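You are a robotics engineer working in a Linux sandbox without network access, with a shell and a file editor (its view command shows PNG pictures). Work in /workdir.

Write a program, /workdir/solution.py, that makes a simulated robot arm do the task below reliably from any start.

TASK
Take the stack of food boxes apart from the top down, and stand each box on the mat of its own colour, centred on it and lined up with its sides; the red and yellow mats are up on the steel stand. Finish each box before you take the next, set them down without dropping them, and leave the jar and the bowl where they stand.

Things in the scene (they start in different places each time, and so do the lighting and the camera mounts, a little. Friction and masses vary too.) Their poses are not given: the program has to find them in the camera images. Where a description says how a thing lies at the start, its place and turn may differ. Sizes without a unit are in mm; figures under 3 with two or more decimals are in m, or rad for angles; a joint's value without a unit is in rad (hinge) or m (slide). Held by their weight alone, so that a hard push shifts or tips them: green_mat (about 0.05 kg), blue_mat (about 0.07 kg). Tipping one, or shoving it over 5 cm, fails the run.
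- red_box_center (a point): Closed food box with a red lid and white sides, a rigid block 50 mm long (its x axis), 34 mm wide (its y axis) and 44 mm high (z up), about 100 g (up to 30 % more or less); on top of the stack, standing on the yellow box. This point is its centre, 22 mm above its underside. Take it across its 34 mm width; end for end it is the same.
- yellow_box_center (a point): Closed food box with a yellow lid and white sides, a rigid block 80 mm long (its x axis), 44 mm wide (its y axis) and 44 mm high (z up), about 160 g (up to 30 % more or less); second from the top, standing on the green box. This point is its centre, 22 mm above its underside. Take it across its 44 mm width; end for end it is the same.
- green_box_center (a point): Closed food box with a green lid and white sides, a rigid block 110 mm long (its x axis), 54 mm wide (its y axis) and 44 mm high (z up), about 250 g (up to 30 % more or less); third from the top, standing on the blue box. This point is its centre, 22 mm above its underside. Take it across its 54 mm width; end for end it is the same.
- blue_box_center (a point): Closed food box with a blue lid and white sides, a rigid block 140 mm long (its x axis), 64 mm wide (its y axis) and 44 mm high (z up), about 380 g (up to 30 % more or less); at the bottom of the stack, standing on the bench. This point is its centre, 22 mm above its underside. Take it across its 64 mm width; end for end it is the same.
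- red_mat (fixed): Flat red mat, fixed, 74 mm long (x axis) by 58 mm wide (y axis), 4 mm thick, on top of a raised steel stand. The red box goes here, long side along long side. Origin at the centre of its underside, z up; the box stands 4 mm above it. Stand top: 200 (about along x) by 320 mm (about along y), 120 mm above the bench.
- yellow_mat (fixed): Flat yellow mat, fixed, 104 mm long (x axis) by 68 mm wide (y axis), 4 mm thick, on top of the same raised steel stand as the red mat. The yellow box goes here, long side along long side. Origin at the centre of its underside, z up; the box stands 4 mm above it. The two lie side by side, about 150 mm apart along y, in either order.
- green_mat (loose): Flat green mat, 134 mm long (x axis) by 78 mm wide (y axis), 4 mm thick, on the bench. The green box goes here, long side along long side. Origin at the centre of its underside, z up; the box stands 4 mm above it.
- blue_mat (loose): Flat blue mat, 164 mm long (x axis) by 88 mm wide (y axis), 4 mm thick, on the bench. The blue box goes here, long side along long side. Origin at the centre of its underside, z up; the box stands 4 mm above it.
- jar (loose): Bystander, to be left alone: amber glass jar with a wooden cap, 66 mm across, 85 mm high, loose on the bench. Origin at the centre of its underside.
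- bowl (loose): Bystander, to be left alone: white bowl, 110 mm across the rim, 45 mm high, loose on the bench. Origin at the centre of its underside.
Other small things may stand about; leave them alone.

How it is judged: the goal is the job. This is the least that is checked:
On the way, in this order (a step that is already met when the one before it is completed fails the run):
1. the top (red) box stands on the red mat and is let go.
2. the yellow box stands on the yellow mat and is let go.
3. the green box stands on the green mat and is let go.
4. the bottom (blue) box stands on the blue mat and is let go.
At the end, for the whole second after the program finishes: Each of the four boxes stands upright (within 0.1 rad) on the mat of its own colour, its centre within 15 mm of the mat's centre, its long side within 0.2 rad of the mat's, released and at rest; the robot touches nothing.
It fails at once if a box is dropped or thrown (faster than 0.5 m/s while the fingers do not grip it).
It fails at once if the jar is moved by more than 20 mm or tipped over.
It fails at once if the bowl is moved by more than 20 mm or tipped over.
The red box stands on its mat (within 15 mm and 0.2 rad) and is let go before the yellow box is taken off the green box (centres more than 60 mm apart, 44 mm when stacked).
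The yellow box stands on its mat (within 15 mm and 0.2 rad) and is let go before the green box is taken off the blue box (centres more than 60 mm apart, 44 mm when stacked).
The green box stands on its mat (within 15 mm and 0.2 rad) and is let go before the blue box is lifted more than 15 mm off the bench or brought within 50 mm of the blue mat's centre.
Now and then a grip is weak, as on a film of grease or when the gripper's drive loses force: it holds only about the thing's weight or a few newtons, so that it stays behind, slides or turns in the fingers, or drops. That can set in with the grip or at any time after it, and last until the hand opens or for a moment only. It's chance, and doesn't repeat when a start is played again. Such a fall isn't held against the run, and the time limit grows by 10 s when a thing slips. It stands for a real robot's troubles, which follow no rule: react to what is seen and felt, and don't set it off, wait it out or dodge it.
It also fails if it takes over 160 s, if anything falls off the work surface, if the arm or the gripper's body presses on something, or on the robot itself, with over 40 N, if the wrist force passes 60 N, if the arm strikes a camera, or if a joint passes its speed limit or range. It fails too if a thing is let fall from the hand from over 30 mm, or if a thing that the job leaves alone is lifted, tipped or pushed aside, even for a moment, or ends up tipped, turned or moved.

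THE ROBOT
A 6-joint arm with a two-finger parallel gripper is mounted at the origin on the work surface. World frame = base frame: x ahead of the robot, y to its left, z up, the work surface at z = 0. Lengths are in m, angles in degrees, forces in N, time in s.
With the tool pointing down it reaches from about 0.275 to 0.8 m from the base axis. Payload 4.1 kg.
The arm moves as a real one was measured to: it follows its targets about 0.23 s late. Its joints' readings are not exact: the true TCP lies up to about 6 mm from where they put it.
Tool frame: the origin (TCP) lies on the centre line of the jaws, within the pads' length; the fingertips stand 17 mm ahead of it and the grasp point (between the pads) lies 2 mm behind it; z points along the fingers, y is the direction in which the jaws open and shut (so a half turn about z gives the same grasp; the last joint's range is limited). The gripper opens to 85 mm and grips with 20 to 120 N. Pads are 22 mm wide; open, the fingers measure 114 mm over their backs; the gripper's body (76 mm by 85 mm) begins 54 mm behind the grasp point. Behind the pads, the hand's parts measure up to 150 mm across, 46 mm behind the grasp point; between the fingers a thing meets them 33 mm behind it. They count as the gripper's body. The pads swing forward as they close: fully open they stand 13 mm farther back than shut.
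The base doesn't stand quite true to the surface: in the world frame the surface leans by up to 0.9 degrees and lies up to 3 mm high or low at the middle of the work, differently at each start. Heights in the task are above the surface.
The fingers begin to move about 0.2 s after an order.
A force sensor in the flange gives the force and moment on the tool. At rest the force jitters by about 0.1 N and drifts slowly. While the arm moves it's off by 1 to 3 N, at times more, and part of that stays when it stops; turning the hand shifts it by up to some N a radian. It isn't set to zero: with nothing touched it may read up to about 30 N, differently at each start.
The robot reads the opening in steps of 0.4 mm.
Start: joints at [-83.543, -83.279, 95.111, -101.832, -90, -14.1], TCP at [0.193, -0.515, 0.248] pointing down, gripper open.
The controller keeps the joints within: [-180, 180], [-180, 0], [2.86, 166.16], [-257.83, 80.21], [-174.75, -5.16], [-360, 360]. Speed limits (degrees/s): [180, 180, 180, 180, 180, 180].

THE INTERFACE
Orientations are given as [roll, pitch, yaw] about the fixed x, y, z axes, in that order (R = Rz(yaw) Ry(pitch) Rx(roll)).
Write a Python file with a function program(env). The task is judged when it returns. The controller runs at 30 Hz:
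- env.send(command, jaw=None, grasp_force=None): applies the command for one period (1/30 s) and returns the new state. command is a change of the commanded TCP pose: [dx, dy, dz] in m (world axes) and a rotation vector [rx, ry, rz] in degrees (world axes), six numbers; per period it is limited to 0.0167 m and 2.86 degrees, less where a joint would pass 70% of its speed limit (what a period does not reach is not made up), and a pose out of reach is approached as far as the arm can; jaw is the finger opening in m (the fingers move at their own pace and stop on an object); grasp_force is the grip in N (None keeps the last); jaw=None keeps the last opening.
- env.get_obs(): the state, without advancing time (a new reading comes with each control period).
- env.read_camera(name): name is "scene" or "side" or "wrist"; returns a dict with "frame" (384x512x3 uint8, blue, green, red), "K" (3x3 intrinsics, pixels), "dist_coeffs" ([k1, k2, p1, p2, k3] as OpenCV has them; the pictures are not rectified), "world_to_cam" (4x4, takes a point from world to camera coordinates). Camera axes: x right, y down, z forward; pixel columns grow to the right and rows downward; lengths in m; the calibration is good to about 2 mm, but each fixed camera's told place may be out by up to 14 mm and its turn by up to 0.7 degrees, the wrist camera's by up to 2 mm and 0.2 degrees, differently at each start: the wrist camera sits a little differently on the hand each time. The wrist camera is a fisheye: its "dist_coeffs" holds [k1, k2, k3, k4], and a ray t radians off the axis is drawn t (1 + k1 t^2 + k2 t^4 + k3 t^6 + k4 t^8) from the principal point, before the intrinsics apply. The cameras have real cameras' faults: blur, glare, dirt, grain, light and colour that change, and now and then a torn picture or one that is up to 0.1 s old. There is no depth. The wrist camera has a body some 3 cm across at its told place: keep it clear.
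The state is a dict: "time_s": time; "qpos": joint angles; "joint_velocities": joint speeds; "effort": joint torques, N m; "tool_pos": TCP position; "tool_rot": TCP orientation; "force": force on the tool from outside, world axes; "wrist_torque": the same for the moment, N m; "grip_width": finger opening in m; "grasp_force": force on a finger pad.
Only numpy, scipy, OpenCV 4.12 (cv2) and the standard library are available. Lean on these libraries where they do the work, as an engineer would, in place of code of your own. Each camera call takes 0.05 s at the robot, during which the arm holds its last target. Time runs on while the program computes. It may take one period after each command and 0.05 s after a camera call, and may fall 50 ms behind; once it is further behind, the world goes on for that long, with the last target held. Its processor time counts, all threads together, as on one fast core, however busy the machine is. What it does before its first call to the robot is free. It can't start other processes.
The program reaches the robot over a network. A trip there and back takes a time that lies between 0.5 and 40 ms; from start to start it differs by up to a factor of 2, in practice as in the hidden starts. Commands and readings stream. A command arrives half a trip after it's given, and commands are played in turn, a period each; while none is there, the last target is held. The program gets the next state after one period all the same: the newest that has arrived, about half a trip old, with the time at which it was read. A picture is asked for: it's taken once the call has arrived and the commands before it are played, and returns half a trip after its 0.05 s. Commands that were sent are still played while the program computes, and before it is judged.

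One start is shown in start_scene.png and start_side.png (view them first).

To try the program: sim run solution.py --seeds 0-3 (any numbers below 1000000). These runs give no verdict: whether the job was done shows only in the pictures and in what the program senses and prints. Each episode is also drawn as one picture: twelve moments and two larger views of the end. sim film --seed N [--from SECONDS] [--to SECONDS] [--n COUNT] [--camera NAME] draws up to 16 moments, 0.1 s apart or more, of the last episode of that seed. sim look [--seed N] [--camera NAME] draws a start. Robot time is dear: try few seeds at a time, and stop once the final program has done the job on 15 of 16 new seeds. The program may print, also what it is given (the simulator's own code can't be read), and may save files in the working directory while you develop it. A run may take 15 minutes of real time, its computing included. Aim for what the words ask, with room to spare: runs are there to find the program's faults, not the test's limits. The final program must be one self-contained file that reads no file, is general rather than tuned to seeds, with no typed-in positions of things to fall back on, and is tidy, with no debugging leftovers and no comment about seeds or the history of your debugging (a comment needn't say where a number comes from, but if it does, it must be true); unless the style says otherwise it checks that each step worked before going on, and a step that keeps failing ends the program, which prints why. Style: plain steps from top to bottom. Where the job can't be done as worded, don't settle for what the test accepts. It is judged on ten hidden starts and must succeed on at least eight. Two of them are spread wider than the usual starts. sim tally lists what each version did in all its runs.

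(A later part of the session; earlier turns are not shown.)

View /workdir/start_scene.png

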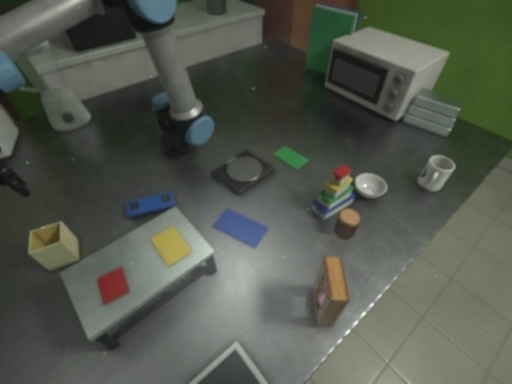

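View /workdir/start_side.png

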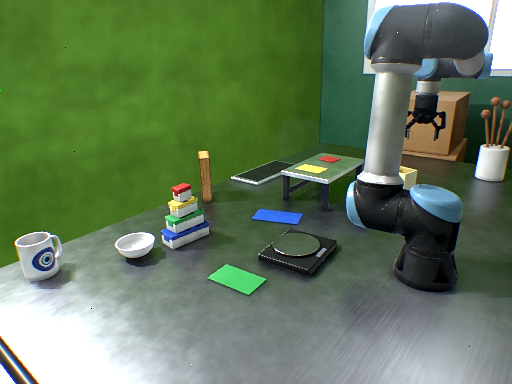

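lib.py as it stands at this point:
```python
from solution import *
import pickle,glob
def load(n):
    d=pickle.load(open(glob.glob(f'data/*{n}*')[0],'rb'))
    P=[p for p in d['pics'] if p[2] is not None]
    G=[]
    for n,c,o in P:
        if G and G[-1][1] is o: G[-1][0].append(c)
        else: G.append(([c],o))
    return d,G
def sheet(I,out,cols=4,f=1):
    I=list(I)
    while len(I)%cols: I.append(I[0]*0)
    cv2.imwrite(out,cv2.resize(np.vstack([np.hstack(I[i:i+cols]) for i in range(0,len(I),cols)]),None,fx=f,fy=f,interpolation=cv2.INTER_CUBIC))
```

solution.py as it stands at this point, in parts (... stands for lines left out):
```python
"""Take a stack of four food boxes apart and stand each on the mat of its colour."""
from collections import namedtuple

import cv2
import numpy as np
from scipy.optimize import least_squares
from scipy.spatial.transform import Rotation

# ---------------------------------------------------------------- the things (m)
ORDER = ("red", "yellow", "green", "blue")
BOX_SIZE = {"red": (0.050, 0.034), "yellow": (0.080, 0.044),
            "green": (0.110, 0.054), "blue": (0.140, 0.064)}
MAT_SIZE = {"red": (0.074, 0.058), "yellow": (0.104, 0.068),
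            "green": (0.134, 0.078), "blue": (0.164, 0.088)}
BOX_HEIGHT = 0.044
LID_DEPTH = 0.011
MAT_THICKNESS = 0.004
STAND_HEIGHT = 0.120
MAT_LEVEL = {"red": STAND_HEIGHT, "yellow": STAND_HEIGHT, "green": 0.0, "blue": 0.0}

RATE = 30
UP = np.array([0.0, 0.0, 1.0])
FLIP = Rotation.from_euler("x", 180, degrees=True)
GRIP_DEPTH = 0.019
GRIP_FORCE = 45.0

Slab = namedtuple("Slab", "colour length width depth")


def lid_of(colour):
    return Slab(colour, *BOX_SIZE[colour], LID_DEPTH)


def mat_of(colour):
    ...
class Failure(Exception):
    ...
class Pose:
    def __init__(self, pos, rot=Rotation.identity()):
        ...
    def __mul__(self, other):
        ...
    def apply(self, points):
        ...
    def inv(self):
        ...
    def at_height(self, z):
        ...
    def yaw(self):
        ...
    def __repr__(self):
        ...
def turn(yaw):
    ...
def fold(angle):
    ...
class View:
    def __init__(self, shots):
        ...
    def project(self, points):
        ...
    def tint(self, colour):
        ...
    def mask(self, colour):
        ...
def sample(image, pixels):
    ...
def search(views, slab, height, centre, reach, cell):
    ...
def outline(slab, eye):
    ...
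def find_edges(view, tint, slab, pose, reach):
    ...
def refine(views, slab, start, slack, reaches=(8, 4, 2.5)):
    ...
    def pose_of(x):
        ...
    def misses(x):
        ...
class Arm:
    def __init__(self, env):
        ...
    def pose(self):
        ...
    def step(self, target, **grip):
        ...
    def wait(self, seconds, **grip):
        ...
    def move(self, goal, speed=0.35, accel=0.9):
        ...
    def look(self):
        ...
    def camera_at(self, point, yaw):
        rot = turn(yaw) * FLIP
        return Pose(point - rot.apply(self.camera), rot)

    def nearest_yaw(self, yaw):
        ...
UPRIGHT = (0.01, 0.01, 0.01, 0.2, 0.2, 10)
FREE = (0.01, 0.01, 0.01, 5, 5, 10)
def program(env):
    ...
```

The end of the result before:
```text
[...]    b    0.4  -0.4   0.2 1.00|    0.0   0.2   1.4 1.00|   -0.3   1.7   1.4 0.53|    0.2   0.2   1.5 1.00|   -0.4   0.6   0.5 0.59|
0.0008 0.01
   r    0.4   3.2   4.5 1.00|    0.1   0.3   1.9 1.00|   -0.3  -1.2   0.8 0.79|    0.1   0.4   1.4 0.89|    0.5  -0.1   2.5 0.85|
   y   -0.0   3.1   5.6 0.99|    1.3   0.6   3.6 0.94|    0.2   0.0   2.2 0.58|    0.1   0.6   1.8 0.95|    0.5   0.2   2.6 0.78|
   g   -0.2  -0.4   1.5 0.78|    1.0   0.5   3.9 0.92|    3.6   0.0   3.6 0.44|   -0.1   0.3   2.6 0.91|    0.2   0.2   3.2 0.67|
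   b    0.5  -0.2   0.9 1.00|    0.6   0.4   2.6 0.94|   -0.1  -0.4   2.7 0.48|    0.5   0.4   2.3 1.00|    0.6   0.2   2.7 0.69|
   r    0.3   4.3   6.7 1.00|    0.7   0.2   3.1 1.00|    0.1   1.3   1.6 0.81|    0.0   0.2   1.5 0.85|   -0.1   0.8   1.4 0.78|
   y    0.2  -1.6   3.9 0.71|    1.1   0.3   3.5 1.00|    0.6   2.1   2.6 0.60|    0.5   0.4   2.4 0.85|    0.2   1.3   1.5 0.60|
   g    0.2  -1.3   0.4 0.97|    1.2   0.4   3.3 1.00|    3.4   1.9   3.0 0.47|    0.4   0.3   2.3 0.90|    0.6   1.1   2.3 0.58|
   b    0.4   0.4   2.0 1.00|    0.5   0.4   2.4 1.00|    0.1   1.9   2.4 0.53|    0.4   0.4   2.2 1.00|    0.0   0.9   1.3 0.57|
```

```bash
cd /workdir; cp solution.py v1.py; cat > solution.py <<'E'
"""Take a stack of four food boxes apart and stand each on the mat of its colour.

Everything is found with the wrist camera. Lengths are in m, angles in degrees, forces in N.
The pose of a box is that of its centre, the pose of a mat that of the middle of its upper face.
"""
from collections import namedtuple
from itertools import product

import cv2
import numpy as np
from scipy.optimize import differential_evolution, least_squares
from scipy.spatial.transform import Rotation

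# The things
ORDER = ("red", "yellow", "green", "blue")
BOX_HEIGHT = 0.044
BOX_SIZE = {"red": (0.050, 0.034, BOX_HEIGHT), "yellow": (0.080, 0.044, BOX_HEIGHT),
            "green": (0.110, 0.054, BOX_HEIGHT), "blue": (0.140, 0.064, BOX_HEIGHT)}
MAT_SIZE = {"red": (0.074, 0.058), "yellow": (0.104, 0.068), "green": (0.134, 0.078), "blue": (0.164, 0.088)}
MAT_THICKNESS = 0.004
STAND_HEIGHT = 0.120
ON_STAND = ("red", "yellow")
JAR_HEIGHT = 0.085
LID_DEPTH = 0.010       # how far a lid reaches down the sides
CLIP_DEPTH = 0.022      # how far the clip at each end does
LID_ROUNDING = 0.0003   # what its rounded edges take off the outline

# The robot
RATE = 30
MAX_JAW = 0.085
JAW_ROOM = 0.020        # how much wider than a box the fingers open to take it
GRIP_FORCE = 30.0
GRIP_DEPTH = 0.019      # of the TCP below the top of a box
HAND_ROW = 240          # the hand can only show below this row of a wrist picture
SURVEY_BEARINGS = (-35, 0, 35)
TRAVEL_Z = 0.25         # the empty hand clears everything at this height
CLEARANCE = 0.040       # under a carried box

# When a box counts as finished, and how often it is tried
GOOD_OFFSET = 0.007
GOOD_ANGLE = 5.0
ATTEMPTS = 6

UP = np.array([0.0, 0.0, 1.0])
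DOWN = Rotation.from_euler("x", 180, degrees=True)


class Failure(Exception):
    """The job can't go on."""


class Dropped(Exception):
    """The box is no longer between the fingers."""


# ------------------------------------------------------------------------------------ geometry

class Pose:
    def __init__(self, pos, rot=Rotation.identity()):
        self.pos, self.rot = np.array(pos, float), rot

    def __mul__(self, other):
        return Pose(self.apply(other.pos), self.rot * other.rot)

    def __str__(self):
        return "({:.0f}, {:.0f}, {:.0f}) mm, yaw {:.0f}, tilt {:.0f}".format(*self.pos * 1000, self.yaw, self.tilt)

    def apply(self, points):
        return self.rot.apply(points) + self.pos

    def inv(self):
        return Pose(-self.rot.inv().apply(self.pos), self.rot.inv())

    def at_height(self, z):
        return Pose([*self.pos[:2], z], self.rot)

    def raised(self, dz):
        return Pose(self.pos + dz * UP, self.rot)

    @property
    def yaw(self):
        return bearing(self.rot.apply([1, 0, 0]))

    @property
    def tilt(self):
        return np.degrees(np.arccos(np.clip(self.rot.apply(UP)[2], -1, 1)))


def turn(axis, angle):
    return Rotation.from_euler(axis, angle, degrees=True)


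def bearing(vector):
    return np.degrees(np.arctan2(vector[1], vector[0]))


def fold(angle, period=180):
    """The equivalent angle nearest to zero."""
    return (angle + period / 2) % period - period / 2


def half_height(colour, rot):
    """How far a box that is turned by rot reaches below its centre."""
    return abs(rot.as_matrix()[2]) @ BOX_SIZE[colour] / 2


def box_corners(colour):
    return np.array(list(product((-0.5, 0.5), repeat=3))) * BOX_SIZE[colour]


# A flat coloured block, with its origin in the middle of its upper face.
Slab = namedtuple("Slab", "colour length width depth")
LID_ON_BOX = Pose(UP * BOX_HEIGHT / 2)


def lid_of(colour):
    length, width, _ = np.array(BOX_SIZE[colour]) - 2 * LID_ROUNDING
    return Slab(colour, length, width, LID_DEPTH)


def mat_of(colour):
    return Slab(colour, *MAT_SIZE[colour], MAT_THICKNESS)


# -------------------------------------------------------------------------------------- vision

class View:
    """A wrist picture: the median of a few shots, which removes grain and tears."""

    def __init__(self, shots):
        frames = np.sort([shot["frame"] for shot in shots], axis=0)
        self.image = cv2.medianBlur(frames[len(frames) // 2], 3).astype(np.float32)
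        self.value = self.image.max(axis=2)
        self.K = np.array(shots[-1]["K"], float)
        self.dist = np.array(shots[-1]["dist_coeffs"], float)
        matrix = np.array(shots[-1]["world_to_cam"])
        self.from_world = Pose(matrix[:3, 3], Rotation.from_matrix(matrix[:3, :3]))
        self.eye = self.from_world.inv().pos

    def project(self, points):
        local = self.from_world.apply(points.reshape(-1, 3))
        rays = local[:, :2] / np.maximum(local[:, 2:], 1e-3)
        return cv2.fisheye.distortPoints(rays[None], self.K, self.dist).reshape(*points.shape[:-1], 2)

    def tint(self, colour):
        """By how many grey levels each pixel leans to the colour."""
        b, g, r = cv2.split(self.image)
        if colour == "yellow":
            return np.minimum(r, g) - b - abs(r - g) / 2
        own, *others = {"red": (r, g, b), "green": (g, r, b), "blue": (b, r, g)}[colour]
        return own - np.maximum(*others)

    def mask(self, colour):
        """1 where the colour shows, 0 elsewhere; judged against the surroundings because glare pales it."""
        strength = self.tint(colour) / (self.value + 15)
        nearby = cv2.dilate(cv2.blur(strength, (3, 3)), np.ones((21, 21), np.uint8))
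        return np.clip((strength / np.maximum(nearby, 0.24) - 0.38) / 0.24, 0, 1)

    def unhidden(self, colour):
        """0 where the black hand may be in the way, 1 elsewhere."""
        clear = np.ones_like(self.value)
        dark = self.value < 0.6 * np.median(self.value[:HAND_ROW])
        clear[HAND_ROW:] = (~dark | (self.mask(colour) > 0.5))[HAND_ROW:]
        clear[HAND_ROW + 60:] = 0
        return clear

    def silhouette(self, corners):
        """1 where the convex body with these corners shows."""
        share = np.linspace(0, 1, 6)[:, None, None, None]
        pixels = self.project(corners[:, None] * share + corners[None] * (1 - share))
        image = np.zeros_like(self.value)
        return cv2.fillConvexPoly(image, cv2.convexHull(np.int32(pixels.reshape(-1, 2) * 16)), 1.0, shift=4)

    def mat_silhouette(self, colour, mat):
        corners = np.array(list(product((-0.5, 0.5), (-0.5, 0.5), (0,)))) * (*MAT_SIZE[colour], 0)
        return self.silhouette(mat.apply(corners))


def sample(image, pixels):
    return cv2.remap(image, pixels.astype(np.float32), None, cv2.INTER_LINEAR)


def grown(mask, pixels):
    return cv2.dilate(mask, np.ones((2 * pixels + 1,) * 2, np.uint8))


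def find_slab(views, slab, height):
    """Search the arm's reach for a level slab at a known height. Returns its pose and a score up to 1."""
    cell, rim = 0.004, 0.010
    xs, ys = np.arange(0.15, 0.88, cell), np.arange(-0.75, 0.75, cell)
    grid = np.stack(np.broadcast_arrays(xs[None], ys[:, None], height), axis=-1)
    total, weights = 0, 1e-3
    for view in views:
        pixels, rays = view.project(grid), grid - view.eye
        steepness = rays[..., 2] ** 2 / (rays ** 2).sum(axis=-1)
        weight = sample(view.unhidden(slab.colour), pixels) * steepness ** 2
        total, weights = total + weight * sample(view.mask(slab.colour), pixels), weights + weight
    plan = np.float32(total / weights)

    half = int((np.hypot(slab.length, slab.width) / 2 + 1.5 * rim) / cell)
    u, v = np.meshgrid(*[np.arange(-half, half + 1) * cell] * 2)
    found = []
    for yaw in range(0, 180, 6):
        c, s = np.cos(np.radians(yaw)), np.sin(np.radians(yaw))
        outside = np.maximum(abs(c * u + s * v) - slab.length / 2, abs(c * v - s * u) - slab.width / 2)
        inner = np.clip(0.5 - outside / cell, 0, 1)
        border = np.clip(0.5 - (outside - rim) / cell, 0, 1) - inner
        scores = cv2.filter2D(plan, -1, inner / inner.sum() - border / border.sum())
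        _, score, _, (i, j) = cv2.minMaxLoc(scores)
        found.append((Pose(grid[j, i], turn("z", yaw)), score))
    return max(found, key=lambda item: item[1])


def outline(slab, eye):
    """Points on a slab's outline as seen from eye (slab frame), and the direction of the outline there."""
    points, along = [], []
    half = np.array([slab.length, slab.width]) / 2
    for axis, sign in product((0, 1), (-1, 1)):
        side_shows = sign * eye[axis] > half[axis]
        steps = np.linspace(-0.85, 0.85, 20 if axis else 14)
        if side_shows and axis == 0 and slab.depth == LID_DEPTH:
            steps = np.r_[np.linspace(-0.88, -0.66, 4), np.linspace(0.66, 0.88, 4)]  # beside the clip
        edge = np.zeros((len(steps), 3))
        edge[:, axis] = sign * half[axis]
        edge[:, 1 - axis] = steps * half[1 - axis]
        edge[:, 2] = -slab.depth if side_shows else 0
        points.append(edge)
        along.append(np.tile(np.cross(UP, sign * np.eye(3)[axis]), (len(steps), 1)))
    return np.vstack(points), np.vstack(along)


def find_edges(view, tint, avoid, slab, pose, reach):
    """Where the colour ends, within reach pixels across the expected outline."""
    points, along = outline(slab, pose.inv().apply(view.eye))
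    pixels = view.project(pose.apply(points))
    tangent = view.project(pose.apply(points + 0.001 * along)) - pixels
    outward = tangent[:, ::-1] * [-1, 1] / np.linalg.norm(tangent, axis=1, keepdims=True)
    steps = np.arange(-reach, reach + 0.1, 0.5)
    line = pixels[:, None] + steps[:, None] * outward[:, None]
    fall = sample(tint, line - outward[:, None] / 2) - sample(tint, line + outward[:, None] / 2)
    peak = (fall * np.exp(-0.5 * (steps / reach) ** 2)).argmax(axis=1)
    top = fall[np.arange(len(peak)), peak]
    near = np.clip(fall - 0.4 * top[:, None], 0, None) * (abs(steps - steps[peak, None]) <= 2)
    shift = near @ steps / (near.sum(axis=1) + 1e-6)
    usable = sample(avoid, (pixels + 3 * outward)[None])[0] < 0.5
    good = usable & (top > max(1.5, 0.25 * np.percentile(top, 75)))
    return points[good], (pixels + shift[:, None] * outward)[good], outward[good], usable.sum()


def fit_edges(views, slab, start, slack, avoid=None, reaches=(6, 3, 2)):
    """Refine a slab's pose on its edges. slack says how far off start may be: x, y, z and three angles.

    Returns the pose and the share of the outline that was found where that pose puts it.
    """
    tints = [cv2.GaussianBlur(view.tint(slab.colour), (0, 0), 0.8) for view in views]
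    avoid = avoid or [np.zeros_like(tint) for tint in tints]

    def pose_of(x):
        return start * Pose((x * slack)[:3], Rotation.from_rotvec((x * slack)[3:], degrees=True))

    def misses(x):
        pose = pose_of(x)
        return np.concatenate([[]] + [((view.project(pose.apply(points)) - pixels) * outward).sum(axis=1)
                                      for view, (points, pixels, outward, _) in zip(views, edges) if len(points)])

    x = np.zeros(6)
    for reach in reaches:
        edges = [find_edges(*shown, slab, pose_of(x), reach) for shown in zip(views, tints, avoid)]
        cap = reach / 2
        x = least_squares(lambda x: np.r_[x, cap * np.arctan(misses(x) / cap)], x, max_nfev=8).x
    return pose_of(x), (abs(misses(x)) < 1.5).sum() / max(1, sum(edge[3] for edge in edges))


def skin(colour):
    """A box's surface as patches, finer near the edges: centres, normals times areas, and which are coloured."""
    size = np.array(BOX_SIZE[colour])
    depths = np.array([BOX_HEIGHT, 0.040, 0.031, CLIP_DEPTH, 0.014, LID_DEPTH, 0.006, 0.002, 0])
    cuts = [-np.cos(np.linspace(0, np.pi, 12)) * size[0] / 2,
            -np.cos(np.linspace(0, np.pi, 10)) * size[1] / 2, BOX_HEIGHT / 2 - depths]
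    centres, areas = [], []
    for axis, sign in product(range(3), (-1, 1)):
        cells = [list(zip((cut[1:] + cut[:-1]) / 2, np.diff(cut))) for cut in cuts]
        cells[axis] = [(sign * size[axis] / 2, 1.0)]
        patches = np.array(list(product(*cells)))
        centres.append(patches[..., 0])
        areas.append(np.outer(patches[..., 1].prod(axis=1), sign * np.eye(3)[axis]))
    centres, areas = np.vstack(centres), np.vstack(areas)
    depth = BOX_HEIGHT / 2 - centres[:, 2]
    on_clip = (areas[:, 0] != 0) & (abs(centres[:, 1]) < size[1] / 4) & (depth < CLIP_DEPTH)
    coloured = (depth < LID_DEPTH) | on_clip
    centres[~coloured, :2] *= 1 - 0.003 / size[:2]  # the white body is a little slimmer than the lid
    return centres, areas, coloured


Match = namedtuple("Match", "pose gain quality")


def match_box(views, colour, mat, frame, spans, rest=Rotation.identity(), draws=300):
    """Find the pose in which a box explains the pictures best, given that its mat has the same colour.

    The box is tried turned by rest, and then moved by up to spans (x, y, z, roll, pitch, yaw) within frame.
    gain says how much of the pictures it explains, quality what share of the box is seen as it should be.
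    """
    centres, areas, coloured = skin(colour)
    centres, areas = rest.apply(centres), rest.apply(areas)
    layers = []
    for view in views:
        seen, behind, clear = view.mask(colour), view.mat_silhouette(colour, mat), view.unhidden(colour)
        as_lid, as_side = (1 - behind) * clear, behind * clear
        layers.append(cv2.GaussianBlur(cv2.merge(
            [as_lid * (2 * seen - 1), as_side * (1 - 2 * seen) - 0.5 * as_lid * seen, as_lid, as_side]), (0, 0), 1.2))

    def poses(x):
        x = x.reshape(6, -1).T * spans
        return frame.apply(x[:, :3]), frame.rot * Rotation.from_euler("xyz", x[:, 3:], degrees=True)

    def gains(x):
        pos, rot = poses(x)
        axes = rot.as_matrix().transpose(0, 2, 1)
        points, normals = centres @ axes + pos[:, None], areas @ axes
        total = 0
        for view, layer in zip(views, layers):
            rays = view.eye - points
            apparent = np.maximum(np.einsum("npi,npi->np", normals, rays), 0) / np.linalg.norm(rays, axis=2) ** 3
            values = sample(layer, view.project(points))
            total += np.einsum("np,npk->kn", apparent, np.where(coloured[:, None], values[..., ::2], values[..., 1::2]))
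        return total

    rng = np.random.default_rng(0)
    tries = rng.uniform(-1, 1, (6, draws))
    ranks = np.concatenate([gains(part)[0] for part in np.array_split(tries, draws // 100, axis=1)])
    best = differential_evolution(lambda x: -gains(x)[0], [(-1, 1)] * 6, init=tries.T[np.argsort(-ranks)[:30]],
                                  maxiter=45, tol=0.002, mutation=(0.4, 0.9), recombination=0.9, seed=rng,
                                  vectorized=True, updating="deferred", polish=False).x
    (pos,), rot = poses(best)
    gain, ideal = gains(best)[:, 0]
    return Match(Pose(pos, rot[0] * rest), gain, gain / (ideal + 1e-4))


def fit_box(views, colour, mat, box, slack):
    """Refine the pose of a box that is lid up on the edges of its lid, except where these lie against its mat."""
    avoid = [grown(view.mat_silhouette(colour, mat), 4) * (1 - view.silhouette(box.apply(box_corners(colour))))
             for view in views]
    lid, found = fit_edges(views, lid_of(colour), box * LID_ON_BOX, slack, avoid)
    return lid * LID_ON_BOX.inv(), found


# -------------------------------------------------------------------------------------- motion

class Arm:
    def __init__(self, env):
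        self.env = env
        self.state = env.get_obs()
        self.target = self.pose()
        self.camera = self.target.inv().apply(View([env.read_camera("wrist")]).eye)
        self.holding = None  # the opening of the fingers while they hold a box

    def pose(self):
        return Pose(self.state["tool_pos"], Rotation.from_euler("xyz", self.state["tool_rot"], degrees=True))

    def step(self, target, **grip):
        spin = (target.rot * self.target.rot.inv()).as_rotvec(degrees=True)
        self.state = self.env.send(np.r_[target.pos - self.target.pos, spin], **grip)
        self.target = target
        if self.holding and self.state["grip_width"] < self.holding - 0.006:
            self.holding = None
            raise Dropped

    def wait(self, seconds, **grip):
        for _ in range(max(1, round(seconds * RATE))):
            self.step(self.target, **grip)

    def move(self, goal, speed=0.42, accel=1.1, bow=np.zeros(3), stop_force=None):
        """Move smoothly to goal, bowed sideways by bow. Returns False if stop_force was felt on the way."""
        start, force = self.target, np.array(self.state["force"])
        shift, spin = goal.pos - start.pos, (goal.rot * start.rot.inv()).as_rotvec()
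        distance, angle = np.linalg.norm(shift), np.linalg.norm(spin)
        seconds = np.pi / 2 * max(distance / speed, np.sqrt(2 * distance / accel), angle / 1.35, np.sqrt(angle / 3))
        for s in (1 - np.cos(np.linspace(0, np.pi, int(seconds * RATE) + 3)[1:])) / 2:
            self.step(Pose(start.pos + s * shift + 4 * s * (1 - s) * bow, Rotation.from_rotvec(s * spin) * start.rot))
            if stop_force and np.linalg.norm(self.state["force"] - force) > stop_force:
                self.halt()
                return False
        return True

    def halt(self):
        """Take the target, which runs ahead, back to where the arm is."""
        here = self.pose().pos
        while (gap := np.linalg.norm(here - self.target.pos)) > 1e-6:
            self.step(Pose(self.target.pos + (here - self.target.pos) * min(1, 0.015 / gap), self.target.rot))

    def rise(self, z=TRAVEL_Z):
        if self.target.pos[2] < z - 0.001:
            self.move(self.target.at_height(z))

    def lower_until_touch(self, lowest):
        """Creep down until something pushes back, or to the height lowest."""
        force = self.state["force"][2]
        while self.target.pos[2] > lowest:
            self.step(self.target.raised(-0.010 / RATE))
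            if self.state["force"][2] - force > 4:
                return self.halt()
        self.wait(0.2)

    def set_jaw(self, opening):
        """Move the fingers and wait until they stop. Returns the opening."""
        self.holding = None
        self.wait(0.35, jaw=min(opening, MAX_JAW), grasp_force=GRIP_FORCE)
        for _ in range(20):
            before = self.state["grip_width"]
            self.wait(0.13)
            if abs(self.state["grip_width"] - before) < 0.0005:
                break
        return self.state["grip_width"]

    def look(self, settle=0.45):
        self.wait(settle)
        view = View([self.env.read_camera("wrist") for _ in range(3)])
        if np.linalg.norm(self.pose().pos - self.target.pos) > 0.004:  # the pose was not reached
            self.wait(0.5)
            self.target = self.pose()
        return view

    def look_from(self, point, yaw):
        """Take a picture with the camera at point, or as near to it as is easily reached."""
        rot = turn("z", self.nearest_yaw(yaw, point)) * DOWN
        pos = point - rot.apply(self.camera)
        radius = np.hypot(*pos[:2])
        pos[:2] *= np.clip(radius, 0.33, 0.73) / radius
        self.rise()
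        self.move(Pose([*pos[:2], max(pos[2], TRAVEL_Z)], rot))
        return self.look()

    def nearest_yaw(self, yaw, point):
        """yaw or yaw plus half a turn: the nearer one, unless that winds up the last joint on the way to point."""
        change = fold(yaw - self.target.yaw)
        last_joint = self.state["qpos"][5] + bearing(point) - bearing(self.state["tool_pos"]) - change
        if abs(last_joint) > 200 and last_joint * change < 0:
            change -= np.copysign(180, change)
        return self.target.yaw + change


# ------------------------------------------------------------------------------- finding things

def sweep(arm):
    """Pictures of the whole bench from high up."""
    views = []
    arm.rise(0.30)
    for angle in SURVEY_BEARINGS:
        heading = turn("z", angle)
        yaw = arm.nearest_yaw(angle, heading.apply([1, 0, 0])) if views or arm.state["time_s"] > 5 else angle
        arm.move(Pose(heading.apply([0.45, 0, 0.38]), turn("z", yaw) * DOWN))
        views.append(arm.look(0.35))
    return views


def survey(arm):
    """Rough poses of the four mats and of the top box."""
    wanted = {colour + " mat": (mat_of(colour), MAT_THICKNESS + STAND_HEIGHT * (colour in ON_STAND)) for colour in ORDER}
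    wanted["stack"] = (lid_of(ORDER[0]), len(ORDER) * BOX_HEIGHT)
    for _ in range(2):
        views = sweep(arm)
        found = {name: find_slab(views, *wanted[name]) for name in wanted}
        print({name: (str(pose), round(score, 2)) for name, (pose, score) in found.items()}) #DBG
        missing = [name for name, (_, score) in found.items() if score < 0.35]
        if not missing:
            return {colour: found[colour + " mat"][0] for colour in ORDER}, found["stack"][0] * LID_ON_BOX.inv()
    raise Failure("can't find the " + " or the ".join(missing))


def measure_mat(arm, colour, rough):
    """The exact pose of a mat, seen from straight above."""
    for height in (0.37, 0.42, 0.47):
        view = arm.look_from(rough.at_height(height).pos, rough.yaw)
        mat, found = fit_edges([view], mat_of(colour), rough, (0.01, 0.01, 0.01, 0.1, 0.1, 10), reaches=(10, 5, 2.5))
        print("  mat", mat, found) #DBG
        if found > 0.7 and abs(mat.pos[2] - rough.pos[2]) < 0.025:
            return mat
    raise Failure(f"can't make out the edges of the {colour} mat")


def look_aslant(arm, box, side=None, distance=0.15, height=0.21):
    """A picture of a box from above one corner, so that its white sides set it off from its mat."""
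    yaw = min(box.yaw - 35, box.yaw + 35, key=lambda yaw: abs(fold(yaw - arm.target.yaw)))
    offset = turn("z", yaw).apply([0, distance, 0])
    inward, outward = sorted([box.pos + offset, box.pos - offset], key=lambda point: abs(np.hypot(*point[:2]) - 0.55))
    point = outward if side == "other" else inward
    return arm.look_from(np.array([*point[:2], max(box.pos[2] + height, 0.33)]), yaw)


def locate_box(arm, colour, mat, expected):
    """Look for a box that should stand upright near expected. Returns its pose and the pictures, or None."""
    for side in (None, "other"):
        view = look_aslant(arm, expected, side)
        match = match_box([view], colour, mat, expected, (0.03, 0.03, 0.004, 0, 0, 30))
        box, found = fit_box([view], colour, mat, match.pose, (0.01, 0.01, 0.002, 0.1, 0.1, 10))
        print("  locate", match.pose, round(match.quality, 2), box, found) #DBG
        if match.quality > 0.5 and found > 0.6:
            return box, [view]
    return None


def match_fallen_box(views, colour, mat, centre, reach):
    """The best match for a box that may lie on any face."""
    frame = Pose([*centre[:2], 0.09])
    rests = Rotation.identity(), turn("x", 90), turn("y", 90), turn("x", 180)
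    matches = [match_box(views, colour, mat, frame, (*reach, 0.08, 0, 0, 190), rest, 1500) for rest in rests]
    matches = [match_box(views, colour, mat, Pose(m.pose.pos), (0.02, 0.02, 0.02, 25, 25, 20), m.pose.rot) for m in matches]
    print("  fallen", [(str(m.pose), round(m.gain, 4), round(m.quality, 2)) for m in matches]) #DBG
    return max(matches, key=lambda match: match.gain)


def recover_box(arm, colour, mat, last_seen):
    """Search for a box that has fallen, first around last_seen and then all over the bench."""
    centre = Pose([*last_seen.pos[:2], 0.05], turn("z", arm.target.yaw))
    for attempt in range(4):
        if attempt == 2:
            rough = match_fallen_box(sweep(arm), colour, mat, (0.52, 0), (0.28, 0.65))
            centre = Pose(rough.pose.pos, centre.rot)
        views = [look_aslant(arm, centre, side, 0.13, 0.35) for side in (None, "other")]
        match = match_fallen_box(views, colour, mat, centre.pos, (0.16, 0.16))
        if match.quality > 0.5 and np.linalg.norm((match.pose.pos - centre.pos)[:2]) < 0.12:
            return match.pose, views
        centre = Pose(match.pose.pos, turn("z", arm.target.yaw + 70))
    raise Failure(f"can't find the {colour} box")


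def remeasure_mat(views, colour, mat, box):
    """The pose of a mat from those of its edges that the box leaves in sight: a loose one may have shifted."""
    avoid = [grown(view.silhouette(box.apply(box_corners(colour))), 7) for view in views]
    moved, found = fit_edges(views, mat_of(colour), mat, (0.01, 0.01, 0.001, 0.1, 0.1, 5), avoid, (10, 5, 2.5))
    print("  remat", moved, found) #DBG
    return moved if found > 0.6 else mat


def box_in_hand(arm, colour, mat, expected, settle):
    """The pose of the held box in the tool frame. Between the pads it can only slide and pitch."""
    view = arm.look(settle)
    tool = view.from_world.inv() * arm.mount.inv()
    match = match_box([view], colour, mat, tool * expected, (0.025, 0.002, 0.030, 0, 60, 0))
    print("  hand", ((expected.inv() * tool.inv() * match.pose).pos * 1000).round(1), round((tool * expected).inv().__mul__(match.pose).tilt, 1), round(match.quality, 2)) #DBG
    if match.quality < 0.3:
        raise Dropped
    return tool.inv() * match.pose
E
python3 - <<'E'
import re
s=open('/workdir/solution.py').read()
s=s.replace('''        self.camera = self.target.inv().apply(View([env.read_camera("wrist")]).eye)
''','''        self.mount = self.target.inv() * View([env.read_camera("wrist")]).from_world.inv()
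''').replace("rot.apply(self.camera)","rot.apply(self.mount.pos)")
open('/workdir/solution.py','w').write(s)
E
cat > t5.py <<'E'
from lib import *
import time
for n,b0,m0 in (('3809',[(534.7,242.6,183.8,29.5),(535.7,243.4,140.8,24.9),(538.3,244.2,95.7,22.1),(542,247.7,51.9,20.7)],[(418.1,-481.7,125.2,2.8),(449.5,-334.2,126.6,153.7),(506.4,376.2,14.1,4.1),(636.9,-79.3,10.3,24.3)]),('3810',[(505.5,-80.3,179.3,-46.5),(507.5,-80,135.6,-46.8),(505.8,-81.2,90.9,-50.2),(505.4,-82.5,47.3,-55.5)],[(414.3,-420,129.1,2.8),(385.1,-262.9,128.5,8.1),(605.6,288.6,6.9,29.1),(509,466.5,8,36.3)])):
  d,G=load(n)
  V=[View(g[0]) for g in G]
  t=time.time();print([ (str(a),round(b,2)) for a,b in [find_slab(V[:3],mat_of(c),.004+.12*(c in ON_STAND)) for c in ORDER]+[find_slab(V[:3],lid_of('red'),.176)]],time.time()-t)
  for k,c in enumerate(ORDER):
    P=lambda b:Pose(np.array(b[:3])/1000,turn('z',b[3]))
    box=P(b0[k]).raised(-.022);mat=P(m0[k]);print(c)
    for j,e in ((1,box),(6,mat.raised(.022))):
      v=V[3+7*k+j];t=time.time()
      m=match_box([v],c,mat,e,(0.03,.03,.004,0,0,30)); b,f=fit_box([v],c,mat,m.pose,(0.01, 0.01, 0.002, 0.1, 0.1, 10))
      print('  ',((e.inv()*m.pose).pos*1e3).round(1),round(m.quality,2),((e.inv()*b).pos*1e3).round(1),round(fold(b.yaw-e.yaw),1),round(f,2),round(time.time()-t,2))
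    remeasure_mat([v],c,mat,b)
    for j in (3,4,5):
      o=G[3+7*k+j][1];tool=Pose(o['tool_pos'],Rotation.from_euler('xyz',o['tool_rot'],degrees=True));e=tool*Pose([0,0,.003],DOWN);t=time.time()
      m=match_box([V[3+7*k+j]],c,mat,e,(0.025, 0.002, 0.030, 0, 60, 0)); r=e.inv()*m.pose
      b,f=fit_box([V[3+7*k+j]],c,mat,m.pose,(.005,.002,.005,.1,5,.1));r2=e.inv()*b
      print('     hand',(r.pos*1e3).round(1),r.rot.as_euler('xyz',degrees=True)[1].round(1),round(m.quality,2),round(time.time()-t,2),(r2.pos*1e3).round(1),r2.rot.as_euler('xyz',degrees=True)[1].round(1),round(f,2))
E
python3 t5.py
```

```text
[('(422, -482, 124) mm, yaw 0, tilt 0', 0.83), ('(450, -334, 124) mm, yaw 156, tilt 0', 0.85), ('(506, 378, 4) mm, yaw 6, tilt 0', 0.65), ('(638, -78, 4) mm, yaw 24, tilt 0', 0.8), ('(534, 242, 176) mm, yaw 30, tilt 0', 0.77)] 1.1864838600158691
red
   [0.3 0.9 1.2] 0.86 [0.4 0.7 0.6] -0.1 1.0 0.25
   [ 0.1 -1.6  0.4] 0.77 [ 0.3 -1.6 -0. ] 0.1 1.0 0.22
  remat (419, -484, 126) mm, yaw 3, tilt 0 1.0
     hand [-3.4  1.6 20.9] 37.6 0.9 0.19 [-8.3 -1.7 11. ] 36.6 0.38
     hand [-0.6  1.  29.7] 60.0 0.8 0.22 [-3.5 -1.4 19.1] 61.3 0.48
     hand [ 0.8 -0.2  2.6] 3.7 0.8 0.19 [-1.5 -0.9 -1. ] 0.2 0.81
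yellow
   [-0.2  1.3  2.1] 0.89 [0.2 1.2 2. ] -0.2 1.0 0.15
   [ 0.   1.8 -2.6] 0.82 [-0.2  1.3 -0.5] -0.1 1.0 0.13
  remat (450, -336, 127) mm, yaw 154, tilt 0 1.0
     hand [-0.8  0.5 29.4] 56.4 0.9 0.17 [-4.4 -0.5 25.2] 53.7 0.38
     hand [-0.4  0.7 29.9] 55.8 0.89 0.21 [-1.4 -0.6 22.4] 50.9 0.38
     hand [-5.1  1.3 23.7] 31.2 0.9 0.2 [-4.8  1.2 26.8] 37.3 0.18
green
   [-1.  -1.4 -2. ] 0.89 [-0.1 -1.9 -1.7] -0.2 0.97 0.15
   [-0.4 -0.5 -3.2] 0.63 [-0.7 -3.  -5.9] -0.2 1.0 0.24
  remat (507, 376, 14) mm, yaw 4, tilt 0 1.0
     hand [-1.9 -0.2 24.9] 31.3 0.88 0.19 [-0.7 -0.3 24.1] 29.1 0.37
     hand [-3.4 -0.9 29.8] 39.5 0.94 0.27 [-4.5 -0.6 25. ] 37.1 0.32
     hand [ 0.7  2.  11.3] 1.9 0.71 0.32 [-0.4  2.4  6.4] -0.5 0.47
blue
   [0.1 1.  2. ] 0.91 [ 0.5 -0.7 -0.7] -0.3 1.0 0.18
   [ 1.  -0.7 -0.9] 0.56 [ 0.9 -1.5 -1.6] -0.2 1.0 0.21
  remat (638, -79, 10) mm, yaw 24, tilt 0 1.0
     hand [11.2 -1.1 29.1] 55.8 0.9 0.28 [ 8.8 -0.7 29.7] 55.2 0.31
     hand [11.5 -1.1 29. ] 55.8 0.9 0.28 [ 9.3 -0.8 32.9] 55.5 0.31
     hand [15.4  1.8 30. ] 46.0 0.69 0.29 [14.5  2.4 27.9] 43.9 0.05
[('(418, -422, 124) mm, yaw 6, tilt 0', 0.83), ('(386, -262, 124) mm, yaw 6, tilt 0', 0.79), ('(606, 290, 4) mm, yaw 30, tilt 0', 0.87), ('(510, 466, 4) mm, yaw 36, tilt 0', 0.78), ('(506, -82, 176) mm, yaw 132, tilt 0', 0.74)] 0.983525276184082
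red
   [0.1 1.  1.2] 0.88 [0.3 1.5 2.1] 0.1 1.0 0.21
   [-0.9 -0.4 -4. ] 0.6 [-0.8 -0.3 -2.9] 0.9 0.88 0.19
  remat (415, -422, 129) mm, yaw 2, tilt 0 1.0
     hand [1.5 2.  1.2] -5.0 0.94 0.26 [-2.8  0.5 -1.9] 1.9 0.85
     hand [1.4 1.9 1. ] -5.4 0.95 0.17 [-2.9  0.4 -1.9] 2.1 0.85
     hand [-0.8  1.9  0. ] 3.8 0.8 0.2 [-4.2 -0.3 -4.4] 2.7 0.84
yellow
   [-0.1  0.7  0.8] 0.9 [ 0.3 -3.3  0.7] 0.0 0.71 0.14
   [-1.  -0.7 -4. ] 0.3 [-1.4  0.7 -2. ] 1.7 0.93 0.17
  remat (386, -264, 128) mm, yaw 8, tilt 0 1.0
     hand [-5.4  1.4 10.5] 34.8 0.95 0.15 [-4.6  1.5  7.2] 30.2 0.27
     hand [-0.6  1.5  2.3] 2.4 0.95 0.21 [-0.8  1.4  0.2] 0.0 0.63
     hand [-8.   2.  22.4] 34.6 0.93 0.2 [-7.5  0.6 27.9] 44.3 0.26
green
   [-0.5 -0.8  0.3] 0.87 [ 0.3 -2.1 -1.6] -0.2 1.0 0.15
   [ 1.7  0.3 -3.9] 0.56 [ 1.4 -3.1 -7.2] 0.4 1.0 0.2
  remat (607, 289, 7) mm, yaw 29, tilt 0 1.0
     hand [-4.7  1.9 20.6] 22.5 0.93 0.17 [-4.5  1.2 23.9] 29.2 0.4
     hand [-0.8  1.6 25.4] 30.1 0.91 0.17 [-0.3  1.3 22.8] 27.7 0.32
     hand [ 5.1  2.  10.7] 24.1 0.81 0.21 [13.   3.5  4.8] 2.7 0.39
blue
   [-0.2  1.   2.1] 0.92 [ 0.4 -0.3  0. ] 0.0 1.0 0.14
   [ 1.  -3.9  2.7] 0.47 [ 1.1 -4.   1.4] 0.2 1.0 0.18
  remat (512, 464, 8) mm, yaw 36, tilt 0 1.0
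     hand [ 1.9  1.8 27.4] 26.8 0.9 0.26 [-3.3  1.4 12.1] 14.5 0.5
     hand [11.7  1.  29.9] 53.8 0.93 0.25 [ 8.9  0.3 37.3] 53.3 0.26
     hand [-6.6 -0.9 29.7] 37.6 0.79 0.23 [-7.1 -0.6 28.8] 37.2 0.05
```

```bash
cd /workdir; python3 - <<'E'
s=open('/workdir/solution.py').read()
a=s.index('    def unhidden'); b=s.index('    def silhouette')
s=s[:a]+s[b:]
s=s.replace('''        self.K = np''','''        self.clear = np.ones_like(self.value)
        self.clear[HAND_ROW:] = 0
        self.K = np''')
s=s.replace("view.unhidden(slab.colour)","view.clear")
s=s.replace("seen, behind, clear = view.mask(colour), view.mat_silhouette(colour, mat), view.unhidden(colour)","seen, behind = view.mask(colour), view.mat_silhouette(colour, mat)")
s=s.replace("(1 - behind) * clear, behind * clear","(1 - behind) * view.clear, behind * view.clear")
s=s.replace("HAND_ROW = 240          # the hand can only show below this row of a wrist picture","HAND_ROW = 290          # the hand fills a wrist picture below this row")
s=s.replace("usable = sample(avoid, (pixels + 3 * outward)[None])[0] < 0.5","usable = sample(view.clear * (1 - avoid), (pixels + 3 * outward)[None])[0] > 0.5")
open('/workdir/solution.py','w').write(s)
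s=open('/workdir/t5.py').read()
s=s.replace("(0.03,.03,.004,0,0,30)","(0.03,.03,.001,0,0,30)").replace("0.01, 0.002, 0.1","0.01, 0.0003, 0.1").replace("((1,box),(6,mat.raised(.022)))","((1,box),(0,mat.raised(.022)),(-3-7*k+1,mat.raised(.022)),(6,mat.raised(.022)))")
s=s.replace("c,mat,e,(0.025, 0.002, 0.030, 0, 60, 0))","c,mat,e.raised(-.012),(0.025, 0.002, 0.020, 0, 50, 0))")
open('/workdir/t5.py','w').write(s)
E
python3 t5.py
```

```text
[('(422, -482, 124) mm, yaw 0, tilt 0', 0.83), ('(450, -334, 124) mm, yaw 156, tilt 0', 0.85), ('(506, 378, 4) mm, yaw 6, tilt 0', 0.65), ('(638, -78, 4) mm, yaw 24, tilt 0', 0.8), ('(534, 242, 176) mm, yaw 30, tilt 0', 0.77)] 1.1682720184326172
red
   [0.2 0.3 0.3] 0.87 [0.4 0.5 0.3] -0.1 1.0 0.19
   [0.2 1.4 0.6] 0.0 [0.2 1.4 0.6] 1.7 0.0 0.12
   [27.9 30.  -1. ] -0.7 [25.7 45.8 -1. ] -4.0 1.0 0.17
   [ 0.1 -1.9  0. ] 0.77 [ 0.3 -1.6 -0. ] 0.1 1.0 0.13
  remat (419, -484, 126) mm, yaw 3, tilt 0 1.0
     hand [ 1.2 -0.7 -1.9] -7.0 0.9 0.24 [-2.  -2.5 -4.4] -2.2 0.97
     hand [ 0.9 -0.9 -1.9] -6.8 0.9 0.19 [-2.1 -2.6 -4.2] -2.0 0.97
     hand [ 0.5 -0.3  1.3] 3.3 0.74 0.21 [-1.9 -0.9 -0.8] 1.6 0.92
yellow
   [-0.1  0.6  0.5] 0.9 [0.2 0.5 0.6] -0.3 1.0 0.17
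   [-0.1  1.6 -1. ] -0.0 [-0.1  1.6 -1. ] 0.1 0.0 0.31
   [ 15.5 -30.   -1. ] -0.73 [ 15.4 -40.   -1. ] 0.2 0.54 0.2
   [-0.2  0.9 -0.8] 0.8 [-0.2  1.5 -0.7] -0.0 1.0 0.17
  remat (450, -336, 127) mm, yaw 154, tilt 0 1.0
     hand [0.1 0.4 7.3] 2.4 0.87 0.18 [-1.2 -0.5  0. ] 0.5 0.94
     hand [1.9 1.4 7.9] -1.6 0.84 0.2 [-1.  -0.6 -0.2] -0.4 0.97
     hand [0.9 1.1 7.8] 3.5 0.55 0.28 [0.5 2.2 5.3] 0.5 1.0
green
   [-0.6 -1.  -0.8] 0.88 [-0.1 -1.5 -0.8] -0.4 1.0 0.16
   [-0.4  1.4 -1. ] -0.01 [-0.4  1.4 -1. ] -0.6 0.0 0.29
   [  2.2 -25.4   0.1] 0.5 [  2.9 -30.7   0.1] 9.1 0.62 0.22
   [-0.2  0.3 -1. ] 0.61 [-0.6 -0.9 -1. ] 0.3 1.0 0.21
  remat (507, 376, 14) mm, yaw 4, tilt 0 1.0
     hand [-4.8 -0.7  7. ] 12.3 0.95 0.19 [ 1.9 -0.2  2. ] 1.4 0.87
     hand [-4.4 -0.9  7.4] 12.5 0.94 0.26 [ 2.1 -0.6  1.2] 0.7 0.84
     hand [0.2 1.3 8. ] 0.8 0.7 0.19 [-1.2  1.9  6.3] 1.4 1.0
blue
   [-0.   0.2  0.4] 0.92 [ 0.5 -0.4  0.2] -0.3 1.0 0.16
   [-0.7  1.2 -1. ] -0.04 [-0.7  1.2 -1. ] 1.8 0.0 0.33
   [-2.6 20.6 -0.9] -0.61 [-2.6 19.4 -0.9] 0.2 1.0 0.22
   [ 0.8 -0.6  0.2] 0.54 [ 0.6 -0.8  0.2] -0.1 1.0 0.15
  remat (638, -79, 10) mm, yaw 24, tilt 0 1.0
     hand [-2.6 -0.3  5. ] 4.9 0.97 0.16 [-0.8 -0.5  0.6] -0.6 1.0
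     hand [-2.9 -0.5  6.2] 7.2 0.96 0.21 [-0.9 -0.5  0.7] -0.7 1.0
     hand [-0.6 -1.1  2.2] 0.7 0.81 0.22 [-1.4 -0.6  0.6] -0.2 1.0
[('(418, -422, 124) mm, yaw 6, tilt 0', 0.84), ('(386, -262, 124) mm, yaw 6, tilt 0', 0.81), ('(606, 290, 4) mm, yaw 30, tilt 0', 0.87), ('(510, 466, 4) mm, yaw 36, tilt 0', 0.78), ('(506, -82, 176) mm, yaw 132, tilt 0', 0.74)] 0.9902563095092773
red
   [0.2 0.7 0.7] 0.89 [0.3 0.8 0.8] 0.2 1.0 0.13
   [0.8 1.7 0.6] 0.0 [0.8 1.7 0.6] -0.6 0.0 0.25
   [26.6 30.  -1. ] -0.69 [26.5 42.7 -1. ] -12.5 0.91 0.22
   [-0.6  1.2 -1. ] 0.57 [-0.8  1.  -1. ] 1.2 0.9 0.15
  remat (415, -422, 129) mm, yaw 2, tilt 0 1.0
     hand [ 0.2  1.2 -3. ] -6.4 0.92 0.16 [-1.8  0.3 -3. ] -1.6 0.97
     hand [ 1.1  1.4 -2.1] -7.2 0.91 0.17 [-1.6  0.1 -3.2] -2.1 0.97
     hand [-1.7  1.4 -2. ] 3.2 0.72 0.17 [-3.5 -0.4 -5.1] 0.5 0.92
yellow
   [-0.1  0.1 -0.4] 0.91 [ 0.2 -3.7 -0.4] 0.0 0.71 0.17
   [-0.2 -0.  -1. ] -0.0 [-0.2 -0.  -1. ] -0.4 0.0 0.27
   [24.8 30.  -1. ] -0.15 [26.6 30.3 -1. ] 0.6 1.0 0.31
   [-0.5  1.1 -1. ] 0.27 [-1.4  1.4 -1. ] 1.5 0.98 0.22
  remat (386, -264, 128) mm, yaw 8, tilt 0 1.0
     hand [0.4 2.  6.8] 2.2 0.88 0.17 [-0.9  1.5  0.3] 0.4 0.97
     hand [0.6 1.9 6.3] 0.6 0.88 0.16 [-0.6  1.4  0.1] -0.5 0.97
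     hand [-1.1  2.   0.1] 4.9 0.6 0.21 [-0.9  1.8  1. ] 0.9 0.9
green
   [-0.3 -1.1 -0.6] 0.87 [ 0.3 -1.7 -0.6] -0.2 1.0 0.15
   [ 0.1  1.8 -1. ] -0.01 [ 0.1  1.8 -1. ] 0.7 0.0 0.22
   [-21.3 -23.8  -0.5] -0.65 [-22.8 -23.5  -0.5] -0.2 1.0 0.15
   [ 1.3  1.5 -1. ] 0.53 [ 1.3 -0.8 -1.1] 2.1 0.88 0.22
  remat (607, 289, 7) mm, yaw 29, tilt 0 1.0
     hand [-3.8  1.4  7.7] 12.0 0.94 0.22 [-0.8  1.4  1.3] 1.3 1.0
     hand [-3.   1.4  7.8] 11.6 0.94 0.21 [3.  1.5 1.4] 0.4 0.84
     hand [ 4.6 -0.5 -1.2] 17.3 0.69 0.2 [ 9.8 -0.2 -2.9] 3.3 0.86
blue
   [-0.2  0.4  0.3] 0.93 [ 0.4 -0.2  0.3] 0.0 1.0 0.15
   [ 0.2  2.4 -1. ] -0.08 [ 0.2  2.4 -1. ] -0.2 0.0 0.22
   [-26.7 -30.   -1. ] -0.76 [-27.1 -36.6  -1. ] 0.7 0.92 0.22
   [ 0.7 -3.3  0.7] 0.49 [ 0.8 -3.8  0.7] 0.2 1.0 0.18
  remat (512, 464, 8) mm, yaw 36, tilt 0 1.0
     hand [-2.5  1.4  7.9] 9.0 0.96 0.17 [-0.8  1.5  0.9] 0.7 1.0
     hand [-2.6  1.5  7.6] 8.6 0.96 0.2 [-0.6  1.5  0.6] 0.0 1.0
     hand [-0.4 -0.5  4.2] 2.1 0.63 0.19 [-1.6  1.2 -1. ] 0.2 1.0
```

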